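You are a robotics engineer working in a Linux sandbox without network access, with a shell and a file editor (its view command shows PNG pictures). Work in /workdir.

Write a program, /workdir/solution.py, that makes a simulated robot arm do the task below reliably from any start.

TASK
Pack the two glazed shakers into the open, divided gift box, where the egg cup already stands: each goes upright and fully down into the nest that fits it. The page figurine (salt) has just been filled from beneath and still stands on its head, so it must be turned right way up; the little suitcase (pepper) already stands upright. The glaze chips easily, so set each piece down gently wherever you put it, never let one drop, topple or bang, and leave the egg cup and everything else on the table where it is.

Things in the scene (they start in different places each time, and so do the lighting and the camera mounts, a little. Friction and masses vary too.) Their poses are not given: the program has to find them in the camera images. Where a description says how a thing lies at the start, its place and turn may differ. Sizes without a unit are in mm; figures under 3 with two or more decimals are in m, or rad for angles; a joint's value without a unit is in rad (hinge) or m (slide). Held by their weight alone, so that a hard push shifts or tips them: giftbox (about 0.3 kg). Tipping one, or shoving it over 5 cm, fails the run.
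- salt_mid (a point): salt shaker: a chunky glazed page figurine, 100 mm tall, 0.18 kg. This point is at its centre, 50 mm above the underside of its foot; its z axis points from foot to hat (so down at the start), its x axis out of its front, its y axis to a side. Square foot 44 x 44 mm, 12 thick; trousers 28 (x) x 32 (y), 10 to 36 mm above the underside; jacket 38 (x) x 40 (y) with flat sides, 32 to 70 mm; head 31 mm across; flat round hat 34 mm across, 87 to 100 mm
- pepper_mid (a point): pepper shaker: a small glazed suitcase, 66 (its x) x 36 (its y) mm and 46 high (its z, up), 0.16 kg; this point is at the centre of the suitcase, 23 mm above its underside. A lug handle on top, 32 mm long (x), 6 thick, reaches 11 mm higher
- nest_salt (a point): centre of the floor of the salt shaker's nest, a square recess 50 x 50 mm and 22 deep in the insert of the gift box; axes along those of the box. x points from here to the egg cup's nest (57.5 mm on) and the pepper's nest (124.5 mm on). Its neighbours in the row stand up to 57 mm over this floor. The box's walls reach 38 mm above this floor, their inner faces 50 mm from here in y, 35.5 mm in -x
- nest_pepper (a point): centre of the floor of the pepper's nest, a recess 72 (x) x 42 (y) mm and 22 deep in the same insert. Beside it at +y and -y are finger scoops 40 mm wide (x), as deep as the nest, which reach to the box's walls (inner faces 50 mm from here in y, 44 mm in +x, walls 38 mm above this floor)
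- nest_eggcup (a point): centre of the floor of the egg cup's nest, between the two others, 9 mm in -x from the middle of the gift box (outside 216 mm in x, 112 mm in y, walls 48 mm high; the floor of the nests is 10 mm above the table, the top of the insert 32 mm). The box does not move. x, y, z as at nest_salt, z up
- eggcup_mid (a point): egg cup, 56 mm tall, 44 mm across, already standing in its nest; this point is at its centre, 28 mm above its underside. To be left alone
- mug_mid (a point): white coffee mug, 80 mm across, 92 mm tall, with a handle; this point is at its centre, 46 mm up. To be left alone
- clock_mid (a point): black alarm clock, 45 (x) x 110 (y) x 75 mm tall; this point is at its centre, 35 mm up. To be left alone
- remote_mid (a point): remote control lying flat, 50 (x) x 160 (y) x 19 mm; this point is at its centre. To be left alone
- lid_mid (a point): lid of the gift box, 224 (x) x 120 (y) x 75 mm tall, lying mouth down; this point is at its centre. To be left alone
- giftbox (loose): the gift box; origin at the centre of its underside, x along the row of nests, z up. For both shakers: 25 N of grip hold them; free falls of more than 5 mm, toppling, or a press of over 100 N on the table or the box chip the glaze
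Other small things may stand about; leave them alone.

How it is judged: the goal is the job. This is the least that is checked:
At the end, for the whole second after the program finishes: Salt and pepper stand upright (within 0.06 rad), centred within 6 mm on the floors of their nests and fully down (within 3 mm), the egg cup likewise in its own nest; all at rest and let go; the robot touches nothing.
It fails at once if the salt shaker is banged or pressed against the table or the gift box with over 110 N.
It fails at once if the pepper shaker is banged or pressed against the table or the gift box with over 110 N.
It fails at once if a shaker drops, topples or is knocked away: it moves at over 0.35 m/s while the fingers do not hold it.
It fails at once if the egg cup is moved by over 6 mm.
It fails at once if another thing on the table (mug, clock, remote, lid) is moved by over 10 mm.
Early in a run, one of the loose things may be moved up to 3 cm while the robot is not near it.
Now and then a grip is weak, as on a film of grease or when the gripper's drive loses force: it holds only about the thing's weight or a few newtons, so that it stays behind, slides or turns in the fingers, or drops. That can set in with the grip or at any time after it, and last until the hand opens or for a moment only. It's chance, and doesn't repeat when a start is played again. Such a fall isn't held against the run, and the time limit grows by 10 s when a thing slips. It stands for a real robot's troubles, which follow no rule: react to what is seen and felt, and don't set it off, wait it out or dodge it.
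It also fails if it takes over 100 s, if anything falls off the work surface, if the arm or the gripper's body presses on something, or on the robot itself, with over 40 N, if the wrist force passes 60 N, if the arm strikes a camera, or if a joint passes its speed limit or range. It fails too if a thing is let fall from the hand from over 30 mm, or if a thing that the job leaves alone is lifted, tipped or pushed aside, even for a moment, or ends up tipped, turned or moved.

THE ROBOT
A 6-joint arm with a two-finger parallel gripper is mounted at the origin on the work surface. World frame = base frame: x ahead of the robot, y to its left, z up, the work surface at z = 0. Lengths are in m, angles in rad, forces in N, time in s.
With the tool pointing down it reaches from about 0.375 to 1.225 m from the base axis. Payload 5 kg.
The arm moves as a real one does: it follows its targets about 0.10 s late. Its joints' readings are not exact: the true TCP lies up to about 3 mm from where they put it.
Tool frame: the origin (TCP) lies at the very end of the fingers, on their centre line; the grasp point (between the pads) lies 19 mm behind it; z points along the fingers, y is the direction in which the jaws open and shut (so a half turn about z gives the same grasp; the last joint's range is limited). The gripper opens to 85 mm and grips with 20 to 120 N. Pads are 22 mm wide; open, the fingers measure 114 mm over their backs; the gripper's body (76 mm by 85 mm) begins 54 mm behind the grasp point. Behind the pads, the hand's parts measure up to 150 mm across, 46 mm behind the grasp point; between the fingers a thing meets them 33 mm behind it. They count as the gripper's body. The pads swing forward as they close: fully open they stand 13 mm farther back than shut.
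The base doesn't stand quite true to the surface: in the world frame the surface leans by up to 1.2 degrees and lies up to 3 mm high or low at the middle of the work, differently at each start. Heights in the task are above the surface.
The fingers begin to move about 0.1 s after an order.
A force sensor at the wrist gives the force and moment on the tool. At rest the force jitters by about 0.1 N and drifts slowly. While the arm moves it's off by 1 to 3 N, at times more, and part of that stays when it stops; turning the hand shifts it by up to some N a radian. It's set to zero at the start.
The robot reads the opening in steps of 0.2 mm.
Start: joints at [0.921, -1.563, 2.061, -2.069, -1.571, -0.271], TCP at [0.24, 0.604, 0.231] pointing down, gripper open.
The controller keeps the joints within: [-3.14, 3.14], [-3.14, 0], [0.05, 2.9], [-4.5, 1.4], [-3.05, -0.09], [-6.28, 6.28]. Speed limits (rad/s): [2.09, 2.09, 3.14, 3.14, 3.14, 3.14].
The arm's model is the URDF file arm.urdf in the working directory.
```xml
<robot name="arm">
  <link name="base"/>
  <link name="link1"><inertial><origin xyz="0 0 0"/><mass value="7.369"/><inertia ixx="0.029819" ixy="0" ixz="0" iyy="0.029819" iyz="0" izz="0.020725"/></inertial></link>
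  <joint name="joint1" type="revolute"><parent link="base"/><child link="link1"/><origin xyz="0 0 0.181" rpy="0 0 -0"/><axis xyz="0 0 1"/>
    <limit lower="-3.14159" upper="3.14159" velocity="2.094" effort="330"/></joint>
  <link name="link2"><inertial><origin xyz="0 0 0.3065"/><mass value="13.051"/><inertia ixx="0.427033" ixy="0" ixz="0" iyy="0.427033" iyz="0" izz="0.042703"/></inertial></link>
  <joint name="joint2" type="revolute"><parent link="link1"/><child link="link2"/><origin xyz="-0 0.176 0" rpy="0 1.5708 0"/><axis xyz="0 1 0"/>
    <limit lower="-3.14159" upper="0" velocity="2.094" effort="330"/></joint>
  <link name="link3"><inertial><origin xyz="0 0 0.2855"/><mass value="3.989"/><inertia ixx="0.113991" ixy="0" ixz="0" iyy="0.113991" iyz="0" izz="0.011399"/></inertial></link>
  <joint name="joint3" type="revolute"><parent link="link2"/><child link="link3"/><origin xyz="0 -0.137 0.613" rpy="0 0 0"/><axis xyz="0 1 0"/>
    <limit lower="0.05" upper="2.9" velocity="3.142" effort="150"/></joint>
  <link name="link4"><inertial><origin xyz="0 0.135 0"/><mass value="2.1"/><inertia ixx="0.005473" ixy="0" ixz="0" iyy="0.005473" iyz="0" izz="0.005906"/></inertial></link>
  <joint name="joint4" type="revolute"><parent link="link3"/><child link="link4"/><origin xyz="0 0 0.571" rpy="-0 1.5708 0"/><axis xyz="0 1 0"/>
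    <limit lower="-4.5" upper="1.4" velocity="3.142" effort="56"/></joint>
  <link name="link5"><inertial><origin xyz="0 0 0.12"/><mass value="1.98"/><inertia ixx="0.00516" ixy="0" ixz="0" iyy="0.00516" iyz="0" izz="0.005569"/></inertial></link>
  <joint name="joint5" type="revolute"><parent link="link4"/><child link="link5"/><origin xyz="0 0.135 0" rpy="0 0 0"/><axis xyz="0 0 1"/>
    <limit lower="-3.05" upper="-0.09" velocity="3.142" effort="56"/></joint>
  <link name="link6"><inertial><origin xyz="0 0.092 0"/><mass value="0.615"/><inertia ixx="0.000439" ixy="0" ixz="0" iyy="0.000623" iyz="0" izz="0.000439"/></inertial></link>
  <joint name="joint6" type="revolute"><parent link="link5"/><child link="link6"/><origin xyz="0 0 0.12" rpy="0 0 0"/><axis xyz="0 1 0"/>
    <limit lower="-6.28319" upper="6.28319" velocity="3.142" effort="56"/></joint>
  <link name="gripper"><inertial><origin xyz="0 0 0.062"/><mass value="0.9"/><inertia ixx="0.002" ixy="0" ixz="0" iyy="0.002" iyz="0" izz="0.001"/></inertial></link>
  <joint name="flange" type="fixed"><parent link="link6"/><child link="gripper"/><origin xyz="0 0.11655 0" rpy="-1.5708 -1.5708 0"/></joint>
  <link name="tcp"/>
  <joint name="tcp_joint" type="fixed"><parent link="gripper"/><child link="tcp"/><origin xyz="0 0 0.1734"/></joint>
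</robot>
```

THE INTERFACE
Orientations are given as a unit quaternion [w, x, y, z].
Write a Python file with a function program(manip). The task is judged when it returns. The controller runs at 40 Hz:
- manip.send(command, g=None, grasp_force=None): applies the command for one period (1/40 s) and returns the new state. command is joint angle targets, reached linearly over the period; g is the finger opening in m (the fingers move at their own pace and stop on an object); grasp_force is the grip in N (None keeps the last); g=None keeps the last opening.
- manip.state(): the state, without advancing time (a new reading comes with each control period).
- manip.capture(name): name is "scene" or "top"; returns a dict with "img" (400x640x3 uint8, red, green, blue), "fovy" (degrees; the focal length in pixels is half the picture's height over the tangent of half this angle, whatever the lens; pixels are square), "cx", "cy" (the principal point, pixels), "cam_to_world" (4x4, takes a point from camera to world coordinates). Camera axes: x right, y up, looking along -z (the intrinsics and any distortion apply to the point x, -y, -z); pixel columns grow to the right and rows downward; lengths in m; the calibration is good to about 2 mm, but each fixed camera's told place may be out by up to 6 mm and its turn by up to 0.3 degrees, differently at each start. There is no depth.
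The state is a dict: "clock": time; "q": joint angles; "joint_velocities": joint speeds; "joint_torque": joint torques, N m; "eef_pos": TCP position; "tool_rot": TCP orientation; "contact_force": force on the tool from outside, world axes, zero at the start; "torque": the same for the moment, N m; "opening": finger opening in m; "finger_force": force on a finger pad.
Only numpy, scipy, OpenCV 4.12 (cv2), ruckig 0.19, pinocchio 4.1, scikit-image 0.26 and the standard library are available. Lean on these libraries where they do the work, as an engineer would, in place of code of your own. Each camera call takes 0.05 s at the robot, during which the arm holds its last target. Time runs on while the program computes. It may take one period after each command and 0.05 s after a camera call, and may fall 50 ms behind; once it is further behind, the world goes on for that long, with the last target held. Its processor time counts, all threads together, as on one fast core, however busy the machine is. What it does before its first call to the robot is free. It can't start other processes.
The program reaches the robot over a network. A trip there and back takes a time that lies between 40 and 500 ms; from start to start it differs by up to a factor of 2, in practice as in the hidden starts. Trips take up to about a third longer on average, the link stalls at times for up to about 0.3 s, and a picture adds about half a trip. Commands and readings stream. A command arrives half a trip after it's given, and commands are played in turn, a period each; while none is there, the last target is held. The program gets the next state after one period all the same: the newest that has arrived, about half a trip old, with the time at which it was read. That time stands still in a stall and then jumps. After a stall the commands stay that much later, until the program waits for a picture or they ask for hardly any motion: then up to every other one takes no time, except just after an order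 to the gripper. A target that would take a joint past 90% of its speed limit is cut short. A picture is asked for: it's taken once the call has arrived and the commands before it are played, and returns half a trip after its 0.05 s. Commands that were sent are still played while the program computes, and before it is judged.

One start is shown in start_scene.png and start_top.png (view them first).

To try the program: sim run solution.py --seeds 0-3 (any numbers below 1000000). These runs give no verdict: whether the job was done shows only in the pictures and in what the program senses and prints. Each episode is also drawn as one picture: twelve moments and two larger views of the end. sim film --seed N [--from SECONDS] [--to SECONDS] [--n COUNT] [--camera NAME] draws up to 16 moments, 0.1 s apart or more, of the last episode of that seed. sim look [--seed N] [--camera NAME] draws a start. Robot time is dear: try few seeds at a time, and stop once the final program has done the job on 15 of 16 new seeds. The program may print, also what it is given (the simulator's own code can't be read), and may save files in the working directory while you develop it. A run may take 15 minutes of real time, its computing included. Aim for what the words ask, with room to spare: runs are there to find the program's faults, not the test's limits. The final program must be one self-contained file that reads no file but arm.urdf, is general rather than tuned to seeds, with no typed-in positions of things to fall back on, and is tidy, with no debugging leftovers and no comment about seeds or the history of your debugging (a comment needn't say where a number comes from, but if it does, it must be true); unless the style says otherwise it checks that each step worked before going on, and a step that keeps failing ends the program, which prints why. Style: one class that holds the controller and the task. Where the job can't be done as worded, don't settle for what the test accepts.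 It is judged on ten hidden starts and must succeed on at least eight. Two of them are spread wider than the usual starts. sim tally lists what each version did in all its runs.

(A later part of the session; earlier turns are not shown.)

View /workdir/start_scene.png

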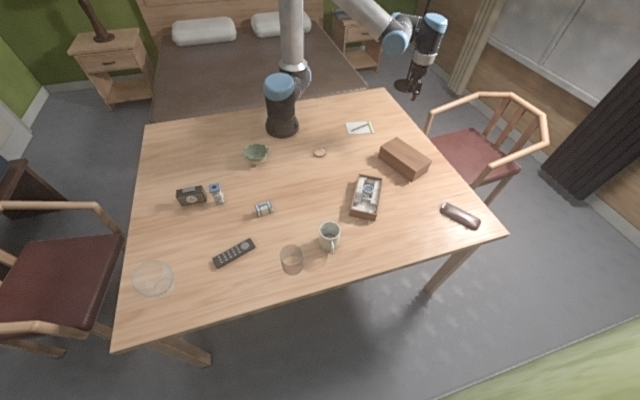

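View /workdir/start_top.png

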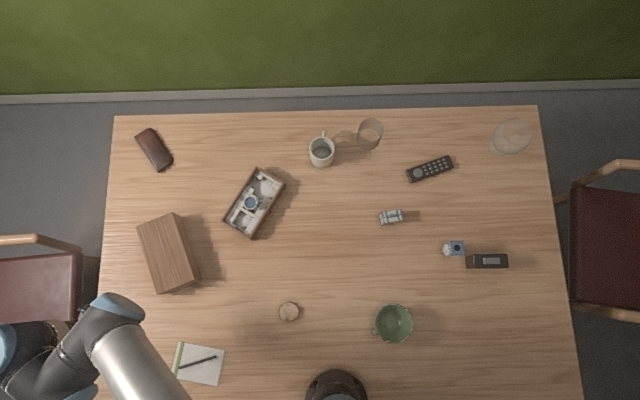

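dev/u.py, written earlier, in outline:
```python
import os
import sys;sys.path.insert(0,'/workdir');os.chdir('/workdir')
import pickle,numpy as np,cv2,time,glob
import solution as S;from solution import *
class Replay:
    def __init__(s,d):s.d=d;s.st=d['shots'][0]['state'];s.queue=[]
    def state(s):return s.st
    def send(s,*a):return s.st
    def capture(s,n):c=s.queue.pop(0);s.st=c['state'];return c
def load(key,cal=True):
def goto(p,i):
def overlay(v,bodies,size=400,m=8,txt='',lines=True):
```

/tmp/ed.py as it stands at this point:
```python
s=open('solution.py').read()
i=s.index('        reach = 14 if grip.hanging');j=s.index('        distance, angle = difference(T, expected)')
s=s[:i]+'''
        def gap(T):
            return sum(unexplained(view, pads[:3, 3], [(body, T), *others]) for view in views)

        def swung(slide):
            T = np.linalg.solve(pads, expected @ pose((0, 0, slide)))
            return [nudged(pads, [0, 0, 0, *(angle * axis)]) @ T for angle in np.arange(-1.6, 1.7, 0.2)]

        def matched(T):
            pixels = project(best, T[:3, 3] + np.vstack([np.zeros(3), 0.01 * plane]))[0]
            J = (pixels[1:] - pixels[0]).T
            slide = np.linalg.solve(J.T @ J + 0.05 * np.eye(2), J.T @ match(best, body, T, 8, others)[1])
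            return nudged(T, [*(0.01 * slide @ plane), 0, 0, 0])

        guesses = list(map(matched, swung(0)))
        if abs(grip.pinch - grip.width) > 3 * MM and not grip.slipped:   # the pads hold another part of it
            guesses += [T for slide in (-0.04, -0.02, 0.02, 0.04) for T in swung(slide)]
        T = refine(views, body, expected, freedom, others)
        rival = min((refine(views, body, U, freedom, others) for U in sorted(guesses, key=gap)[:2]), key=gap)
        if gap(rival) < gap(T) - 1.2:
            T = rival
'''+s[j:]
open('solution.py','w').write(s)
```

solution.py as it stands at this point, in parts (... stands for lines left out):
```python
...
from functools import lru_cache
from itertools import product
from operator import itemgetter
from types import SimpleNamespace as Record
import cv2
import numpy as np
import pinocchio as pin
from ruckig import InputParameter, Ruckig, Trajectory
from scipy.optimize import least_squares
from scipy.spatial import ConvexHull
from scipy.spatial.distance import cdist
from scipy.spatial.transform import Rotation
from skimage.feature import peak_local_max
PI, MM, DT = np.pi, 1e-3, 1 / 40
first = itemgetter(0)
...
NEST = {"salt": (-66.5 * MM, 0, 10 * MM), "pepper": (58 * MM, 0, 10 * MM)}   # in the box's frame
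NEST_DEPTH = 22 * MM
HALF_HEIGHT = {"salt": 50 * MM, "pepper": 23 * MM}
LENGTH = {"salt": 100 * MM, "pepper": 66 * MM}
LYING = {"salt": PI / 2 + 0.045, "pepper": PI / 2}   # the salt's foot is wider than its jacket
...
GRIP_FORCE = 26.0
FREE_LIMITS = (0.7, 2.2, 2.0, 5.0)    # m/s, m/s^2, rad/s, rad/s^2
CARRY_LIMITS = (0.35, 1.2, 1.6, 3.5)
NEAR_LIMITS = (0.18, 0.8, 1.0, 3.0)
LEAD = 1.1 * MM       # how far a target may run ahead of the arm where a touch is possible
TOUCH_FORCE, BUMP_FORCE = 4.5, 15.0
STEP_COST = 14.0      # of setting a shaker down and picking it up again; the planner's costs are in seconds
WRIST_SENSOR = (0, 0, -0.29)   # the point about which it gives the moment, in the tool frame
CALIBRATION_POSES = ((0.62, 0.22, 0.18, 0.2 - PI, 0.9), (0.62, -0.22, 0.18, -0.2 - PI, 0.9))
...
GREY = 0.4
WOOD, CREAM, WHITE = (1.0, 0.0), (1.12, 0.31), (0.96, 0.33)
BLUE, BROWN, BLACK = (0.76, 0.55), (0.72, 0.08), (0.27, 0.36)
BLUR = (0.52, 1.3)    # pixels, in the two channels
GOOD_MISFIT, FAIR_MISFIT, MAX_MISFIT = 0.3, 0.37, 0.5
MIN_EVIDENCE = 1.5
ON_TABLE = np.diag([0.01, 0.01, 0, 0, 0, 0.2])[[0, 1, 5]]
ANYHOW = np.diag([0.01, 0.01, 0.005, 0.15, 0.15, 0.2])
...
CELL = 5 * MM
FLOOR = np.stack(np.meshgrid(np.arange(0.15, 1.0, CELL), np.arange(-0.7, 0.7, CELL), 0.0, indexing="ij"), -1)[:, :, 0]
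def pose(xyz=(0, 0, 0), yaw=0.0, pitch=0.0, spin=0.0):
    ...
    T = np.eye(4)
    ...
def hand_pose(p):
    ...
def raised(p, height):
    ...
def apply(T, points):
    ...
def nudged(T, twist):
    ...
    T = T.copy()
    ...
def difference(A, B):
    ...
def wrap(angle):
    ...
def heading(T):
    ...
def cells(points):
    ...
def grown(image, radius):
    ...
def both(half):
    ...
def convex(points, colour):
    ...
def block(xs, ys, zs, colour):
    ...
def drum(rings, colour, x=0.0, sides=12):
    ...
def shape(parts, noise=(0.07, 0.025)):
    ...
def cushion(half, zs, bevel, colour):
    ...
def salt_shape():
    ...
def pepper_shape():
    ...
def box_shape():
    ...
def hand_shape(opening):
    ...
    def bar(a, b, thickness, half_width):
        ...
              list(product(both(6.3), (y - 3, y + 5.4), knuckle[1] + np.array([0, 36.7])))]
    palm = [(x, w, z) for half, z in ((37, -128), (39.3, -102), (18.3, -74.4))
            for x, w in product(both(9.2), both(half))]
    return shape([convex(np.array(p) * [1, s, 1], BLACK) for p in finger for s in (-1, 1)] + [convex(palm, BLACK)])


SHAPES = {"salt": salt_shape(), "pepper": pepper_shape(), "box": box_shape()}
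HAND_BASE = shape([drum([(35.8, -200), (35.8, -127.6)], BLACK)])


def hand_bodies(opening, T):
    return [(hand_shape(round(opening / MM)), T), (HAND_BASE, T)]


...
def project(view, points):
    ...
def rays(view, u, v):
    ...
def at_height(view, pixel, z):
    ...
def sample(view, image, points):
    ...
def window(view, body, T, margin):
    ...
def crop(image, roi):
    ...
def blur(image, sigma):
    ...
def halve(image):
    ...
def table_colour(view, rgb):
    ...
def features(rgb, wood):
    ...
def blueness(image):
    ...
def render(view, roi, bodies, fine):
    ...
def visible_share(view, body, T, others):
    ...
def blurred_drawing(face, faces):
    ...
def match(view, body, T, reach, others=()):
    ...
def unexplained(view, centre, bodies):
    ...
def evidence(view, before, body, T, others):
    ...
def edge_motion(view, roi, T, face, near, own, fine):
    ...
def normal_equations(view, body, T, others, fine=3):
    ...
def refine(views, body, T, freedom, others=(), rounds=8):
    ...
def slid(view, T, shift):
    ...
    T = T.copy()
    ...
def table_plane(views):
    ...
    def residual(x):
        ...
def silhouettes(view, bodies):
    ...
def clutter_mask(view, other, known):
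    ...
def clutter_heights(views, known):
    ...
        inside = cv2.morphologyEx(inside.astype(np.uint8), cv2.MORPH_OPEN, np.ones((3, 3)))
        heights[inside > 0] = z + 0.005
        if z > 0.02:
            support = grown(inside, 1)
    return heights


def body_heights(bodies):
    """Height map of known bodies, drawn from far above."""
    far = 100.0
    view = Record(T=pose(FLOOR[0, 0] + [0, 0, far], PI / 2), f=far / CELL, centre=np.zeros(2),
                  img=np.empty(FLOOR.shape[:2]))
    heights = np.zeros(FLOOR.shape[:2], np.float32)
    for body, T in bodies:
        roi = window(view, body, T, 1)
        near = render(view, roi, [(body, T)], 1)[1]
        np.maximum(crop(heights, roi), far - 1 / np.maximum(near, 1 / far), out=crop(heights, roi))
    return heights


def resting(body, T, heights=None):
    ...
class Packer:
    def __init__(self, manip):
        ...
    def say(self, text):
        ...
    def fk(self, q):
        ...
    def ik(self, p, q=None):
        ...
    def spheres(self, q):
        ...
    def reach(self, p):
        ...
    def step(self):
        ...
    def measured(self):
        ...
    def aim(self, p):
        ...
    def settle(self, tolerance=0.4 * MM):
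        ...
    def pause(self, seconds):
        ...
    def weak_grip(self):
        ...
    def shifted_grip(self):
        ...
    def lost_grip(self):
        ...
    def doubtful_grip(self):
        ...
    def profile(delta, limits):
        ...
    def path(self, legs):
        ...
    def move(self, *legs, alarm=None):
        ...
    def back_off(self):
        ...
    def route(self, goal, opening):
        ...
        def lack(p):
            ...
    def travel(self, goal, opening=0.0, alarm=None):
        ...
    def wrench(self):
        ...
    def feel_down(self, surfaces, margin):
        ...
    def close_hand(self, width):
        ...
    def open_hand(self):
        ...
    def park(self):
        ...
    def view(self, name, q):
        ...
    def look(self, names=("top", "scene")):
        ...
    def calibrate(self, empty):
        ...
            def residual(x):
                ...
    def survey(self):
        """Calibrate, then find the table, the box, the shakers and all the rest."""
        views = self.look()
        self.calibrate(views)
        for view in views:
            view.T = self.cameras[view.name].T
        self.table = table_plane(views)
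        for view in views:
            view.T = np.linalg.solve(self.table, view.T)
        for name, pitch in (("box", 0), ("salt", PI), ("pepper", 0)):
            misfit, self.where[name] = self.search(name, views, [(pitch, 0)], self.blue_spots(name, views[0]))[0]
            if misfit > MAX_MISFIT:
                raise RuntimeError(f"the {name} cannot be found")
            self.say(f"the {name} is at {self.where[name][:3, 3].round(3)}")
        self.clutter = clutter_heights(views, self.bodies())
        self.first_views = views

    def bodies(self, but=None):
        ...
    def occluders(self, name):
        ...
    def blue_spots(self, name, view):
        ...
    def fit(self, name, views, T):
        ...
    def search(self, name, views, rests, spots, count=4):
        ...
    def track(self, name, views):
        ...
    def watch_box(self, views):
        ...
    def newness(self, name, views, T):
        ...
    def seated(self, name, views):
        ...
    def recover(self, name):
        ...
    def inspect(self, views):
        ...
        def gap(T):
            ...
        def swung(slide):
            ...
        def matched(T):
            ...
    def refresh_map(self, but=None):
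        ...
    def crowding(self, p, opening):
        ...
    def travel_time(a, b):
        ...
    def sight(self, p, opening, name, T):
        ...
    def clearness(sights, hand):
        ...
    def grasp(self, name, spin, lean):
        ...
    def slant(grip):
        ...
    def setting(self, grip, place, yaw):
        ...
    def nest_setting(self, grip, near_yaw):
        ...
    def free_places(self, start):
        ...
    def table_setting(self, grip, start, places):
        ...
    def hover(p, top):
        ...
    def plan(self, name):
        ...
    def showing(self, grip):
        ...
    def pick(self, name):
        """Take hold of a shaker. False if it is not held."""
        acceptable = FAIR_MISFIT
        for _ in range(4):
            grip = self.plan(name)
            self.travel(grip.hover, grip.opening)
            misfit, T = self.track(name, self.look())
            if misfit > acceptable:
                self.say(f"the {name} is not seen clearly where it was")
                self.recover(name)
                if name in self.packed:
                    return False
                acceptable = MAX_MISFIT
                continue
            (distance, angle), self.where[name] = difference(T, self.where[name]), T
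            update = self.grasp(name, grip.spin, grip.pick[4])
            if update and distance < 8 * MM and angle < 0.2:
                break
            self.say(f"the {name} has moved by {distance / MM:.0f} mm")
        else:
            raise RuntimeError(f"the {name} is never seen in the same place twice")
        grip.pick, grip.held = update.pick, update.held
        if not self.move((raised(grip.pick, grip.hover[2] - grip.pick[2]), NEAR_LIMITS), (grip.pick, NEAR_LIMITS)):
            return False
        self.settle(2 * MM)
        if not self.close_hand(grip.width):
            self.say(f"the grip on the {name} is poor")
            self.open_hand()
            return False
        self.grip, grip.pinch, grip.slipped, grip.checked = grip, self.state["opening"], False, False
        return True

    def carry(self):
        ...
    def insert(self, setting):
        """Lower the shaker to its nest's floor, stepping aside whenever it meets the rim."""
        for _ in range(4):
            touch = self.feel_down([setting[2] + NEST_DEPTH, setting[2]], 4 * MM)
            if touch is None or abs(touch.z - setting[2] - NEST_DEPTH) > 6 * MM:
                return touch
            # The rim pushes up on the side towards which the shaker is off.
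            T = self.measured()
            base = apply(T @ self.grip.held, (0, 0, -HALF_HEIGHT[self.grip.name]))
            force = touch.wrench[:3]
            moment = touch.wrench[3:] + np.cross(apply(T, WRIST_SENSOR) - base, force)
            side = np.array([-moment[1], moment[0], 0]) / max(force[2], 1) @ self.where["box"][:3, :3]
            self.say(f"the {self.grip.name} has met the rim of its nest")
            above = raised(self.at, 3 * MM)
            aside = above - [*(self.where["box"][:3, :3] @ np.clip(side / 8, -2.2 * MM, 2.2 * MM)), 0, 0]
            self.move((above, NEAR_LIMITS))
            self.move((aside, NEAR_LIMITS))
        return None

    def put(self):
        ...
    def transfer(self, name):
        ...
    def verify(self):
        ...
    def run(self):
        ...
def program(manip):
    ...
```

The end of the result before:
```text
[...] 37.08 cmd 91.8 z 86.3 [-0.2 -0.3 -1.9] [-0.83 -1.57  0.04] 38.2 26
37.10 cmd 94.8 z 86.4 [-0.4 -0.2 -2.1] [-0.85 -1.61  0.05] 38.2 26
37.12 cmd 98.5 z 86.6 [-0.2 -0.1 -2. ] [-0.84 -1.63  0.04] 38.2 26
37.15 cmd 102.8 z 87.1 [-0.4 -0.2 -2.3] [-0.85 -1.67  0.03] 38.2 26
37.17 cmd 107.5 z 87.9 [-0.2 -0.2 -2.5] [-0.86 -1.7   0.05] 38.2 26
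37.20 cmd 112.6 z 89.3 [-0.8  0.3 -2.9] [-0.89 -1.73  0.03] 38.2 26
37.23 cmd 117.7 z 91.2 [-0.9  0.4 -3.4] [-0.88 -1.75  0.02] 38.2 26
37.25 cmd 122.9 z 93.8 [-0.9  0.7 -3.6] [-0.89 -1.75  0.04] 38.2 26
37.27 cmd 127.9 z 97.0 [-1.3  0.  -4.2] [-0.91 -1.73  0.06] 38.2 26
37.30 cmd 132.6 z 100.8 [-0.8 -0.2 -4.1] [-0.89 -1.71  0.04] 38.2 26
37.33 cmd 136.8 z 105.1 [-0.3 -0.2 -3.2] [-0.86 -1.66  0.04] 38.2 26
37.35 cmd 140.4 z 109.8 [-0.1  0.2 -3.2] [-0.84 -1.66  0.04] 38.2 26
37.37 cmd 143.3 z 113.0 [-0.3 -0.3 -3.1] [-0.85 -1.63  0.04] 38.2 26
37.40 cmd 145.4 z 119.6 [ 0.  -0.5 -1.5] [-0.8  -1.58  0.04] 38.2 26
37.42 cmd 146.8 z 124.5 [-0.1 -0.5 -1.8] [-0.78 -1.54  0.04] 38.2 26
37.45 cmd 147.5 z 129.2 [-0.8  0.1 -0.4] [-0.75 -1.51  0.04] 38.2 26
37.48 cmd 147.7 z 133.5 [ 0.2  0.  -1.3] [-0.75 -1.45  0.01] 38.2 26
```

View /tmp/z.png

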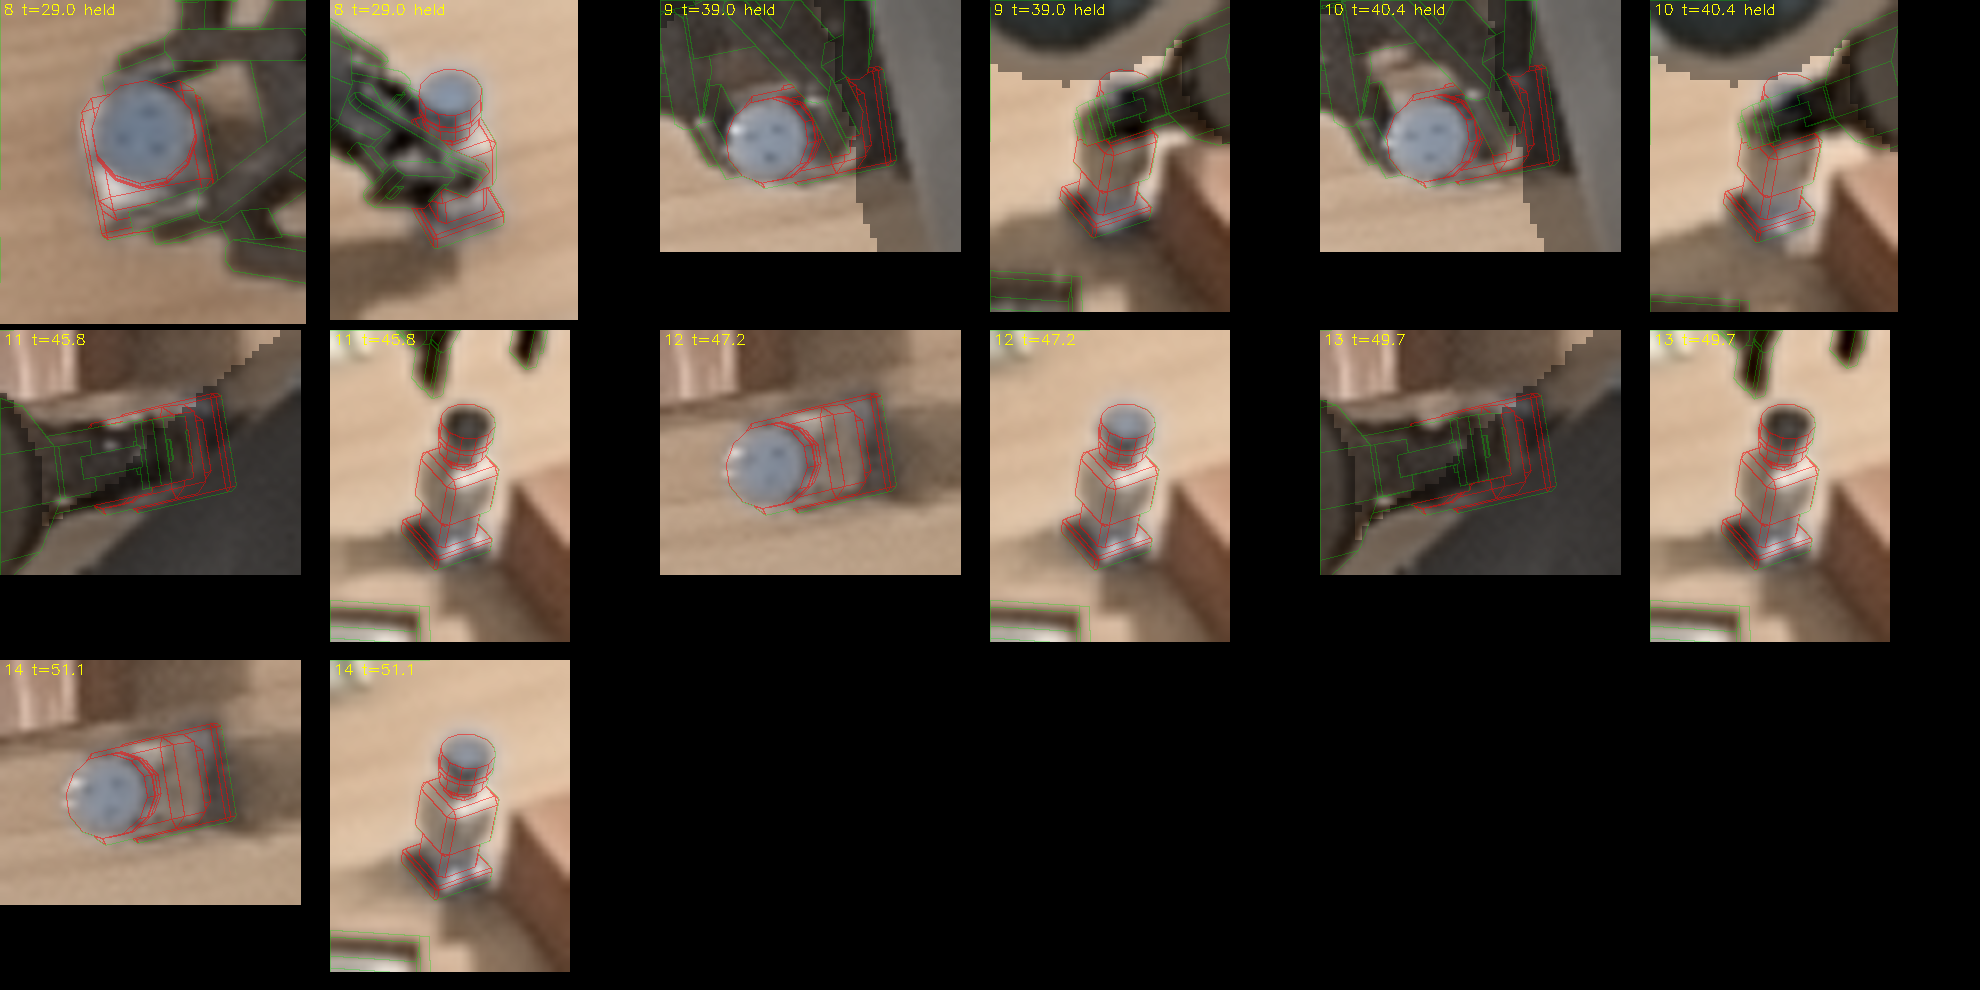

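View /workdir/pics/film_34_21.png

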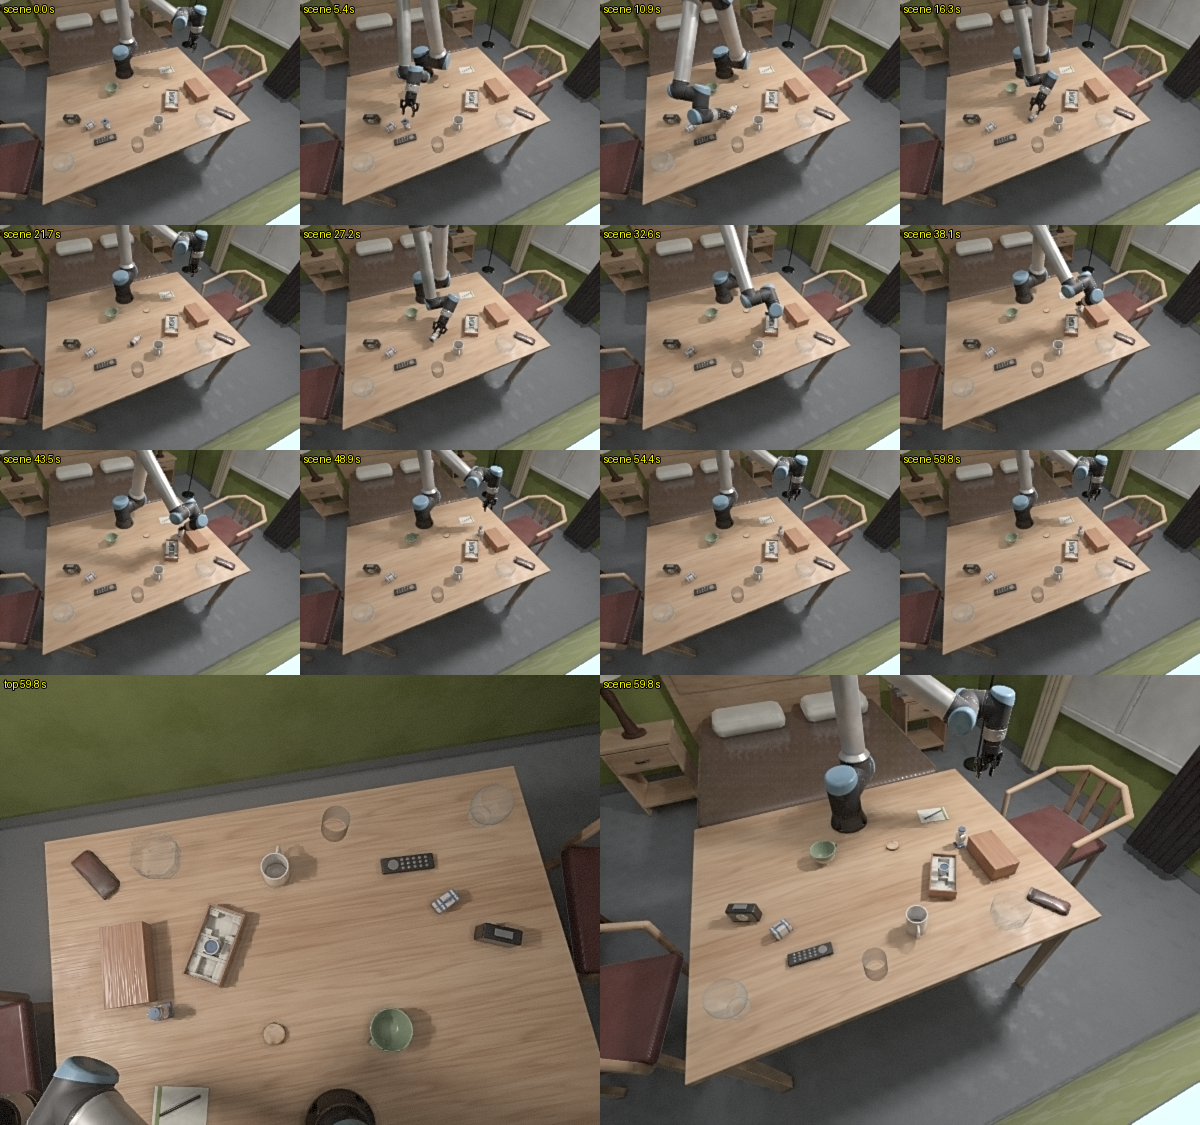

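```bash
cd /workdir/dev && cat > t24.py <<'E'
from u import *
o=[]
for key in sys.argv[1].split():
    p=load(key);V=goto(p,0);p.where=dict(p.d['shots'][6]['where']);C=clutter_heights(V,p.bodies());v=V[0]
    im=sample(v,v.rgb,FLOOR+[0,0,.03])[...,::-1];im=cv2.resize(im,None,fx=2.2,fy=2.2,interpolation=cv2.INTER_CUBIC)
    for z,c in((0,(0,255,0)),(.03,(0,255,255)),(.06,(0,0,255))):
        m=cv2.resize((C>z).astype('u1'),im.shape[1::-1],interpolation=0);cv2.drawContours(im,cv2.findContours(m,cv2.RETR_LIST,cv2.CHAIN_APPROX_NONE)[0],-1,c,1)
    cv2.putText(im,key,(3,14),0,.5,(255,255,255));o.append(im)
    if len(sys.argv)>2:
      for a,b in (V,V[::-1]):
        m=clutter_mask(a,b,p.bodies());i=a.rgb[...,::-1].copy();cv2.drawContours(i,cv2.findContours(m[...,0].copy(),cv2.RETR_LIST,cv2.CHAIN_APPROX_NONE)[0],-1,(0,255,0),1);o.append(cv2.resize(i,im.shape[1::-1]))
sheet(o,3)
E
python t24.py "79550 75145 64920 37892" 1
```

View /tmp/z.png

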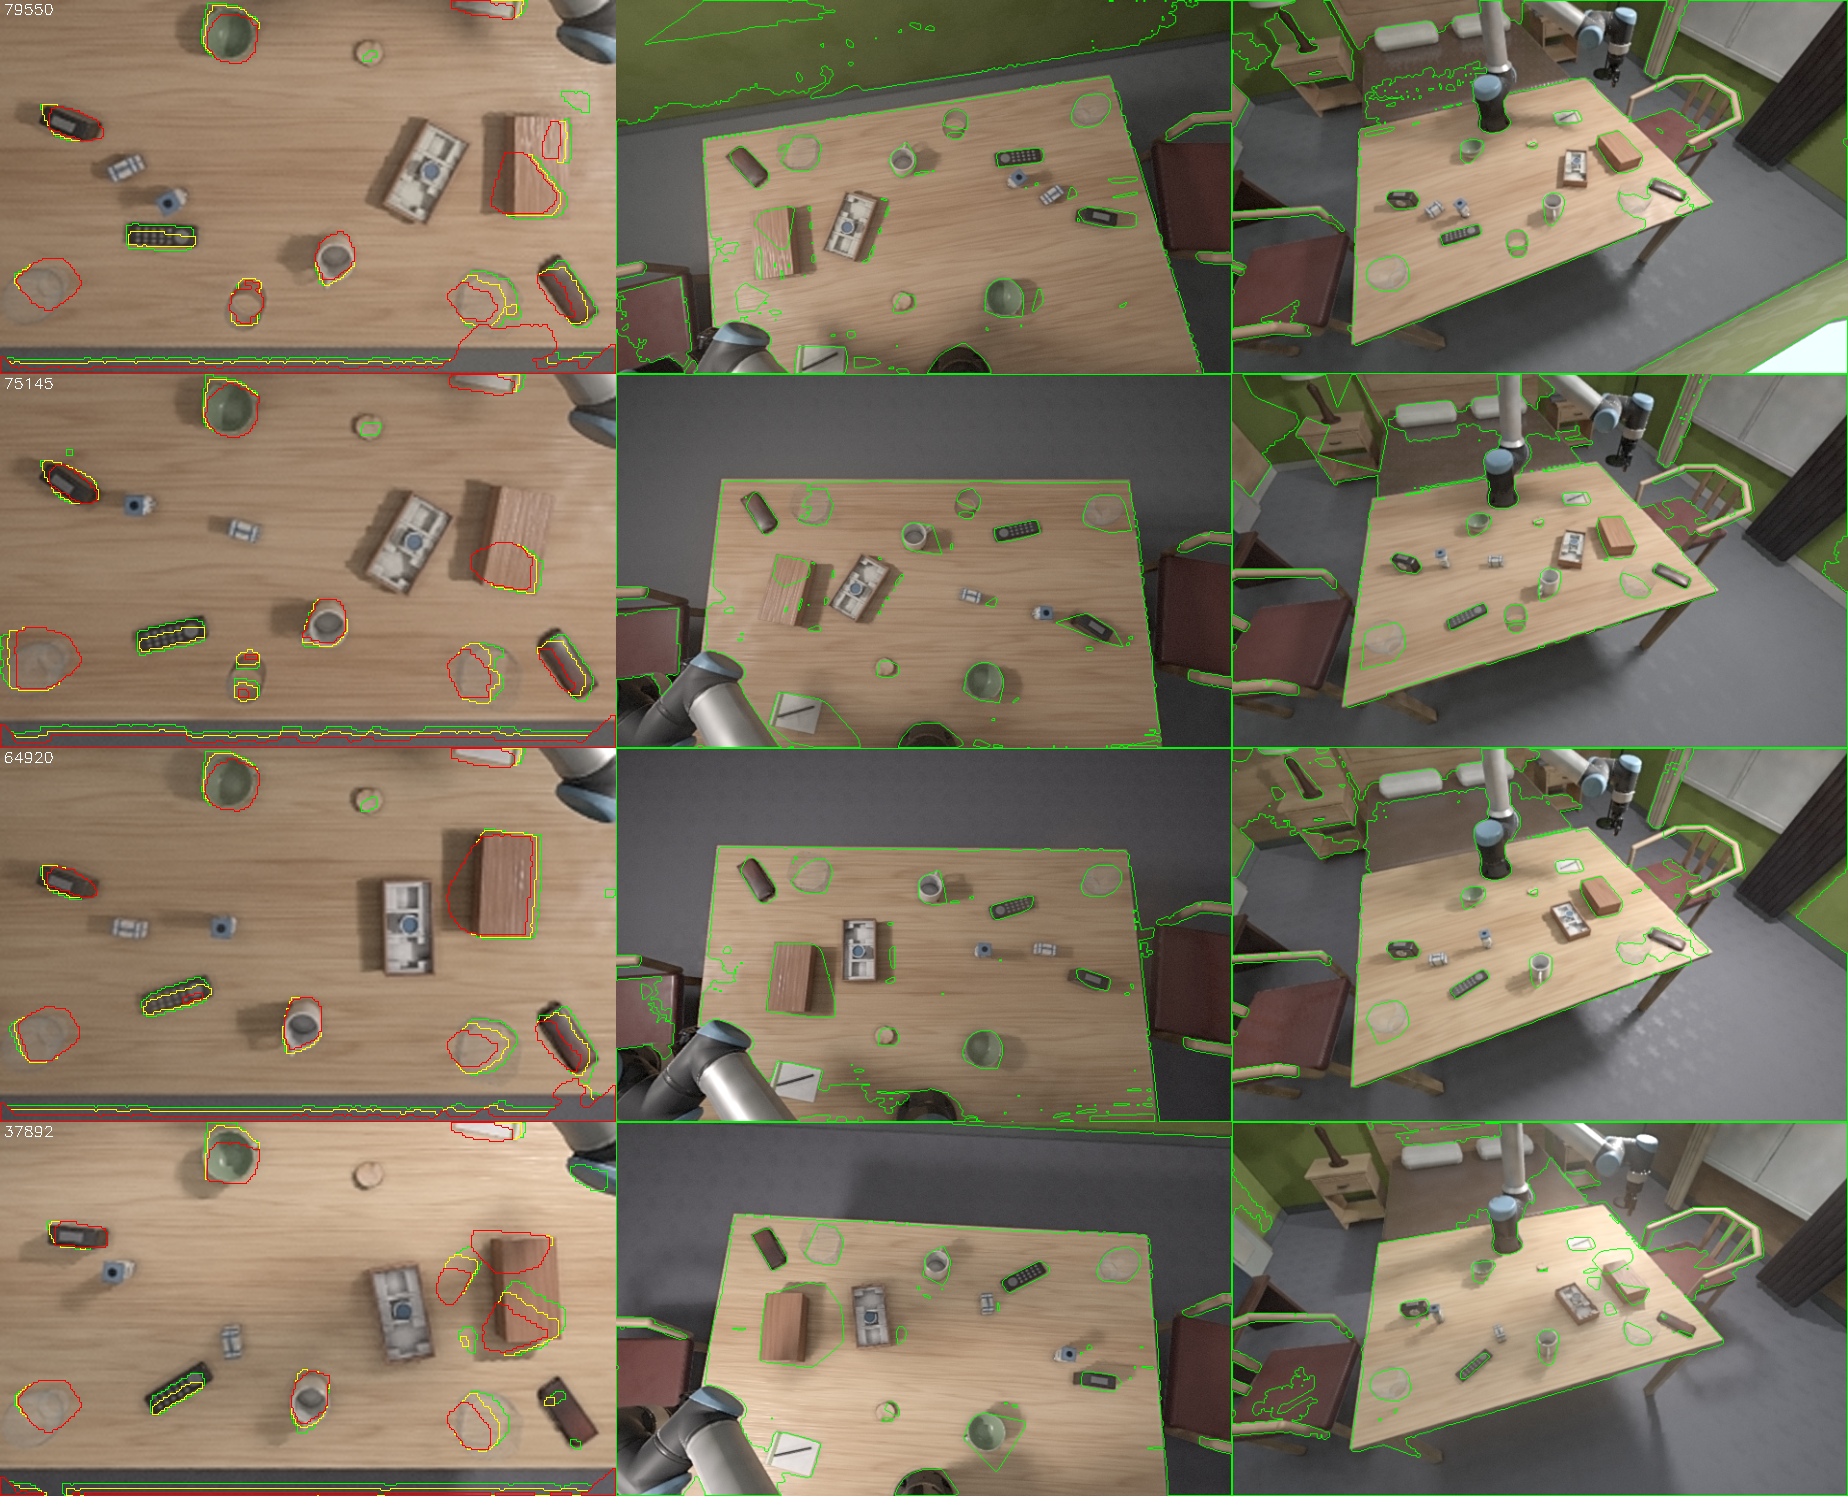

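```bash
cd /workdir/dev && cat > t25.py <<'E'
from u import *
o=[]
for key in '79550 75145 37892 34237 39882 59992'.split():
    p=load(key);V=goto(p,0)
    G=FLOOR[20:140,140:]+[0,0,.075]
    for v in V:
        o.append(cv2.resize(sample(v,v.rgb,G)[...,::-1],None,fx=2,fy=2))
    for v in V:
        r=v.rgb/v.wood;red=blur(r@[1,-1,0]/(r.mean(2)+.05),1)
        o.append(cv2.resize(np.dstack([np.clip(128+sample(v,red,G)*900,0,255)]*3).astype('u1'),None,fx=2,fy=2))
    r=[sample(v,v.img[...,0].copy(),G) for v in V];g=[np.hypot(*np.gradient(blur(np.log(a+.1),.8))) for a in r]
    o.append(cv2.resize(np.dstack([np.clip(np.sqrt(g[0]*g[1])*3000,0,255)]*3).astype('u1'),None,fx=2,fy=2))
sheet(o,5)
E
python t25.py
```

View /tmp/z.png

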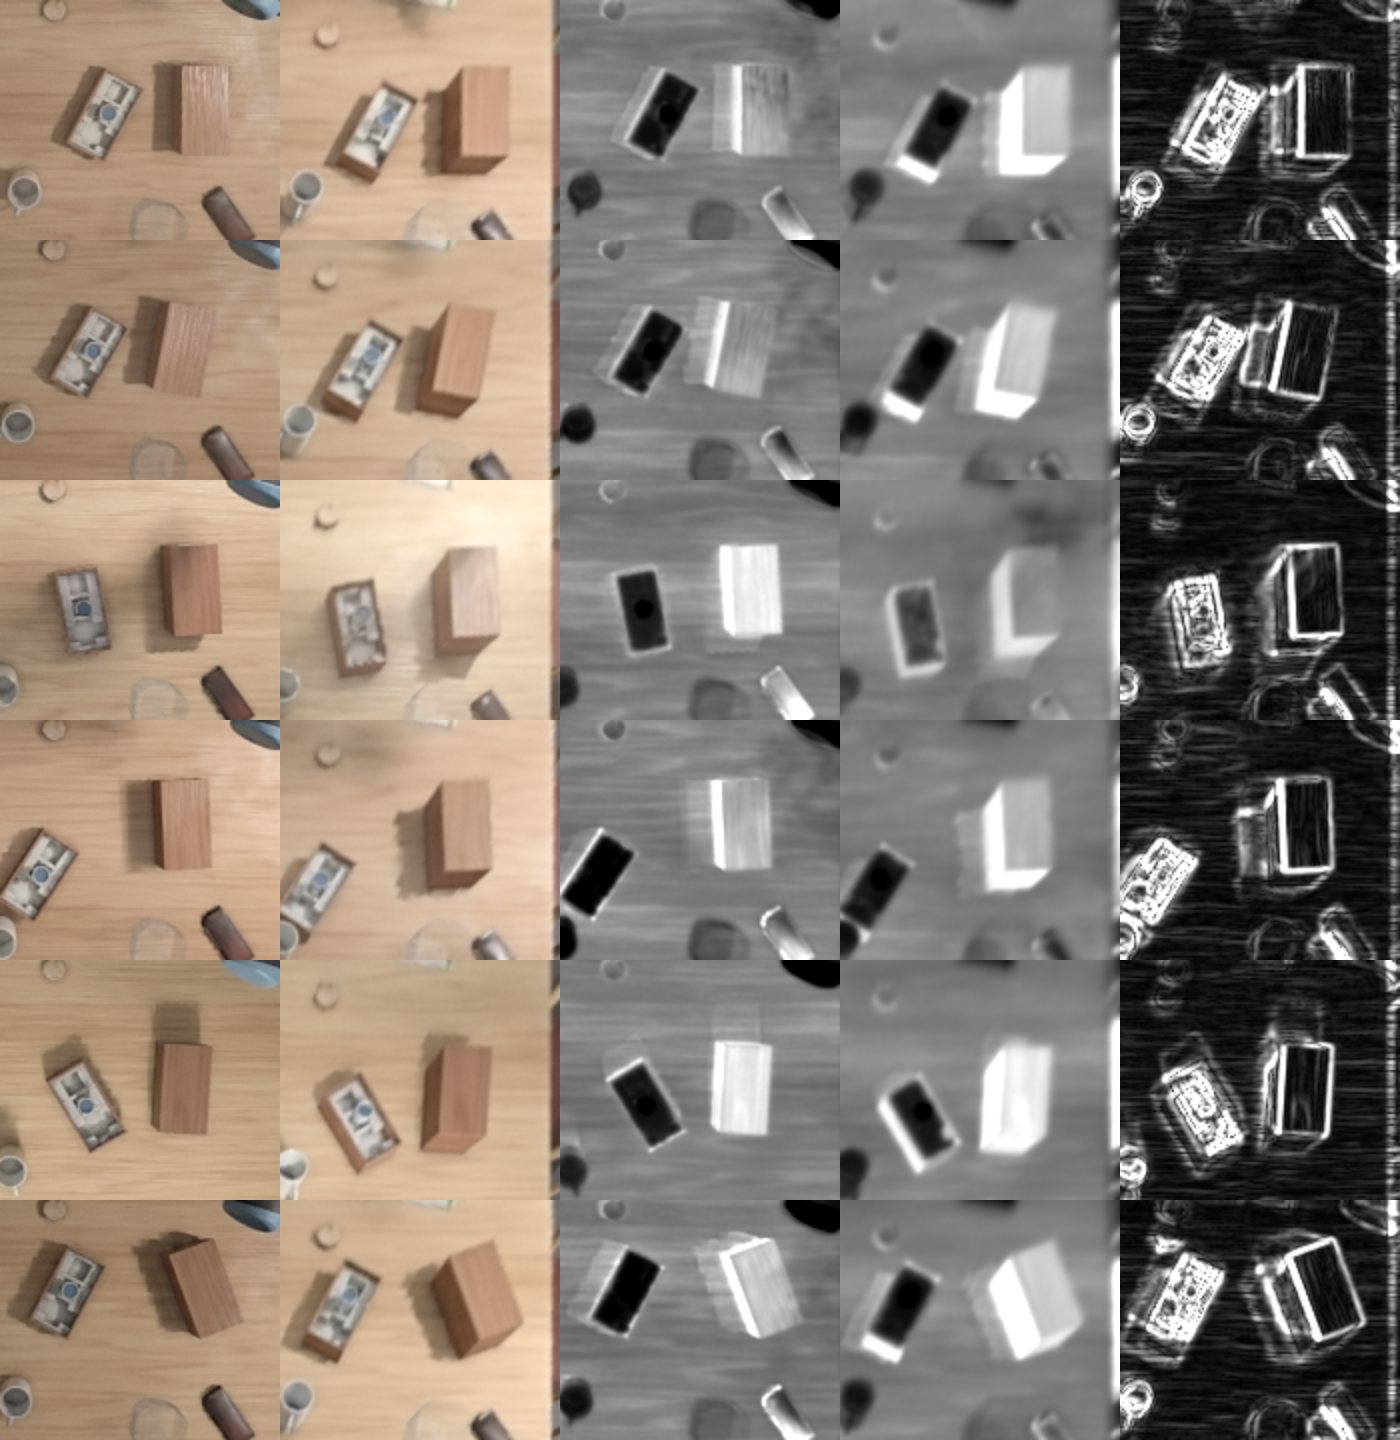

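```bash
cd /workdir && cat > /tmp/ed.py <<'E'
s=open('solution.py').read()
def rep(a,b,n=1):
    global s
    assert s.count(a)==n,(s.count(a),a)
    s=s.replace(a,b)
rep('''def body_heights(bodies):
''','''def find_lid(views):
    """The lid's pose. Its wood is much like the table's, so it is sought as a rectangle of its own
    size and height that is a little redder and whose outline both cameras see in the same place."""
    size = LID.corners.max(0)
    plane = FLOOR + [0, 0, size[2]]
    tints = [sample(view, view.rgb / view.wood, plane) + 0.05 for view in views]
    red = sum(np.clip(tint @ [1, -1, 0] / tint.mean(2), -0.08, 0.08) for tint in tints) / 0.16
    slopes = [np.hypot(*np.gradient(blur(np.log(tint.mean(2)), 0.8))) for tint in tints]
    edge = np.minimum(np.sqrt(slopes[0] * slopes[1]) / 0.05, 1)
    offsets, fits = (np.indices((55, 55)).transpose(1, 2, 0) - 27) * CELL, []
    for yaw in np.arange(0, PI, PI / 36):
        distance = (np.abs(offsets @ pose(yaw=yaw)[:2, :2]) - size[:2]).max(2) / CELL
        kernels = (distance < -1) * 1.0, np.exp(-distance ** 2)
        score = sum(cv2.filter2D(np.float32(image), -1, kernel / kernel.sum(), borderType=cv2.BORDER_CONSTANT)
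                    for image, kernel in zip((red, edge), kernels))
        fits.append((score.max(), pose(FLOOR[np.unravel_index(score.argmax(), score.shape)], yaw)))
    return max(fits, key=first)[1]


def body_heights(bodies):
''')
rep('''HAND_BASE = ''','''LID = shape([block(both(112), both(60), (0, 75), BROWN)])
HAND_BASE = ''')
rep('''        self.clutter = clutter_heights(views, self.bodies())
''','''        lid = grown(body_heights([(LID, find_lid(views))]), 1)
        self.clutter = np.maximum(clutter_heights(views, self.bodies()), lid)
''')
rep('''        acceptable = FAIR_MISFIT
        for _ in range(4):''','''        searched = False
        for _ in range(4):''')
rep('''            if misfit > acceptable:
''','''            if misfit > FAIR_MISFIT and searched:   # it lies in the hand's shade, but has just been seen from afar
                T = self.where[name]
            elif misfit > FAIR_MISFIT:
''')
rep("                acceptable = MAX_MISFIT\n","                searched = True\n")
rep('''        for _ in range(4):
            touch = self.feel_down([setting[2] + NEST_DEPTH''','''        for tries_left in (2, 1, 0):
            touch = self.feel_down([setting[2] + NEST_DEPTH''')
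rep('''                return touch
            # The rim''','''                return touch
            if not tries_left or self.doubtful_grip():
                return None
            # The rim''')
rep('''            self.move((aside, NEAR_LIMITS))
        return None
''','''            self.move((aside, NEAR_LIMITS))
''')
open('solution.py','w').write(s)
E
python /tmp/ed.py; cd dev; cat > t26.py <<'E'
from u import *
o=[]
for f in sorted(glob.glob('data/r*.pkl')):
    key=f[6:11];p=load(key);V=goto(p,0);t=time.process_time();T=find_lid(V);t=time.process_time()-t
    o.append(overlay(V[1],[(LID,T)],240,txt=f'{key} {t:.2f}'))
sheet(o,8)
E
python t26.py
```

View /tmp/z.png

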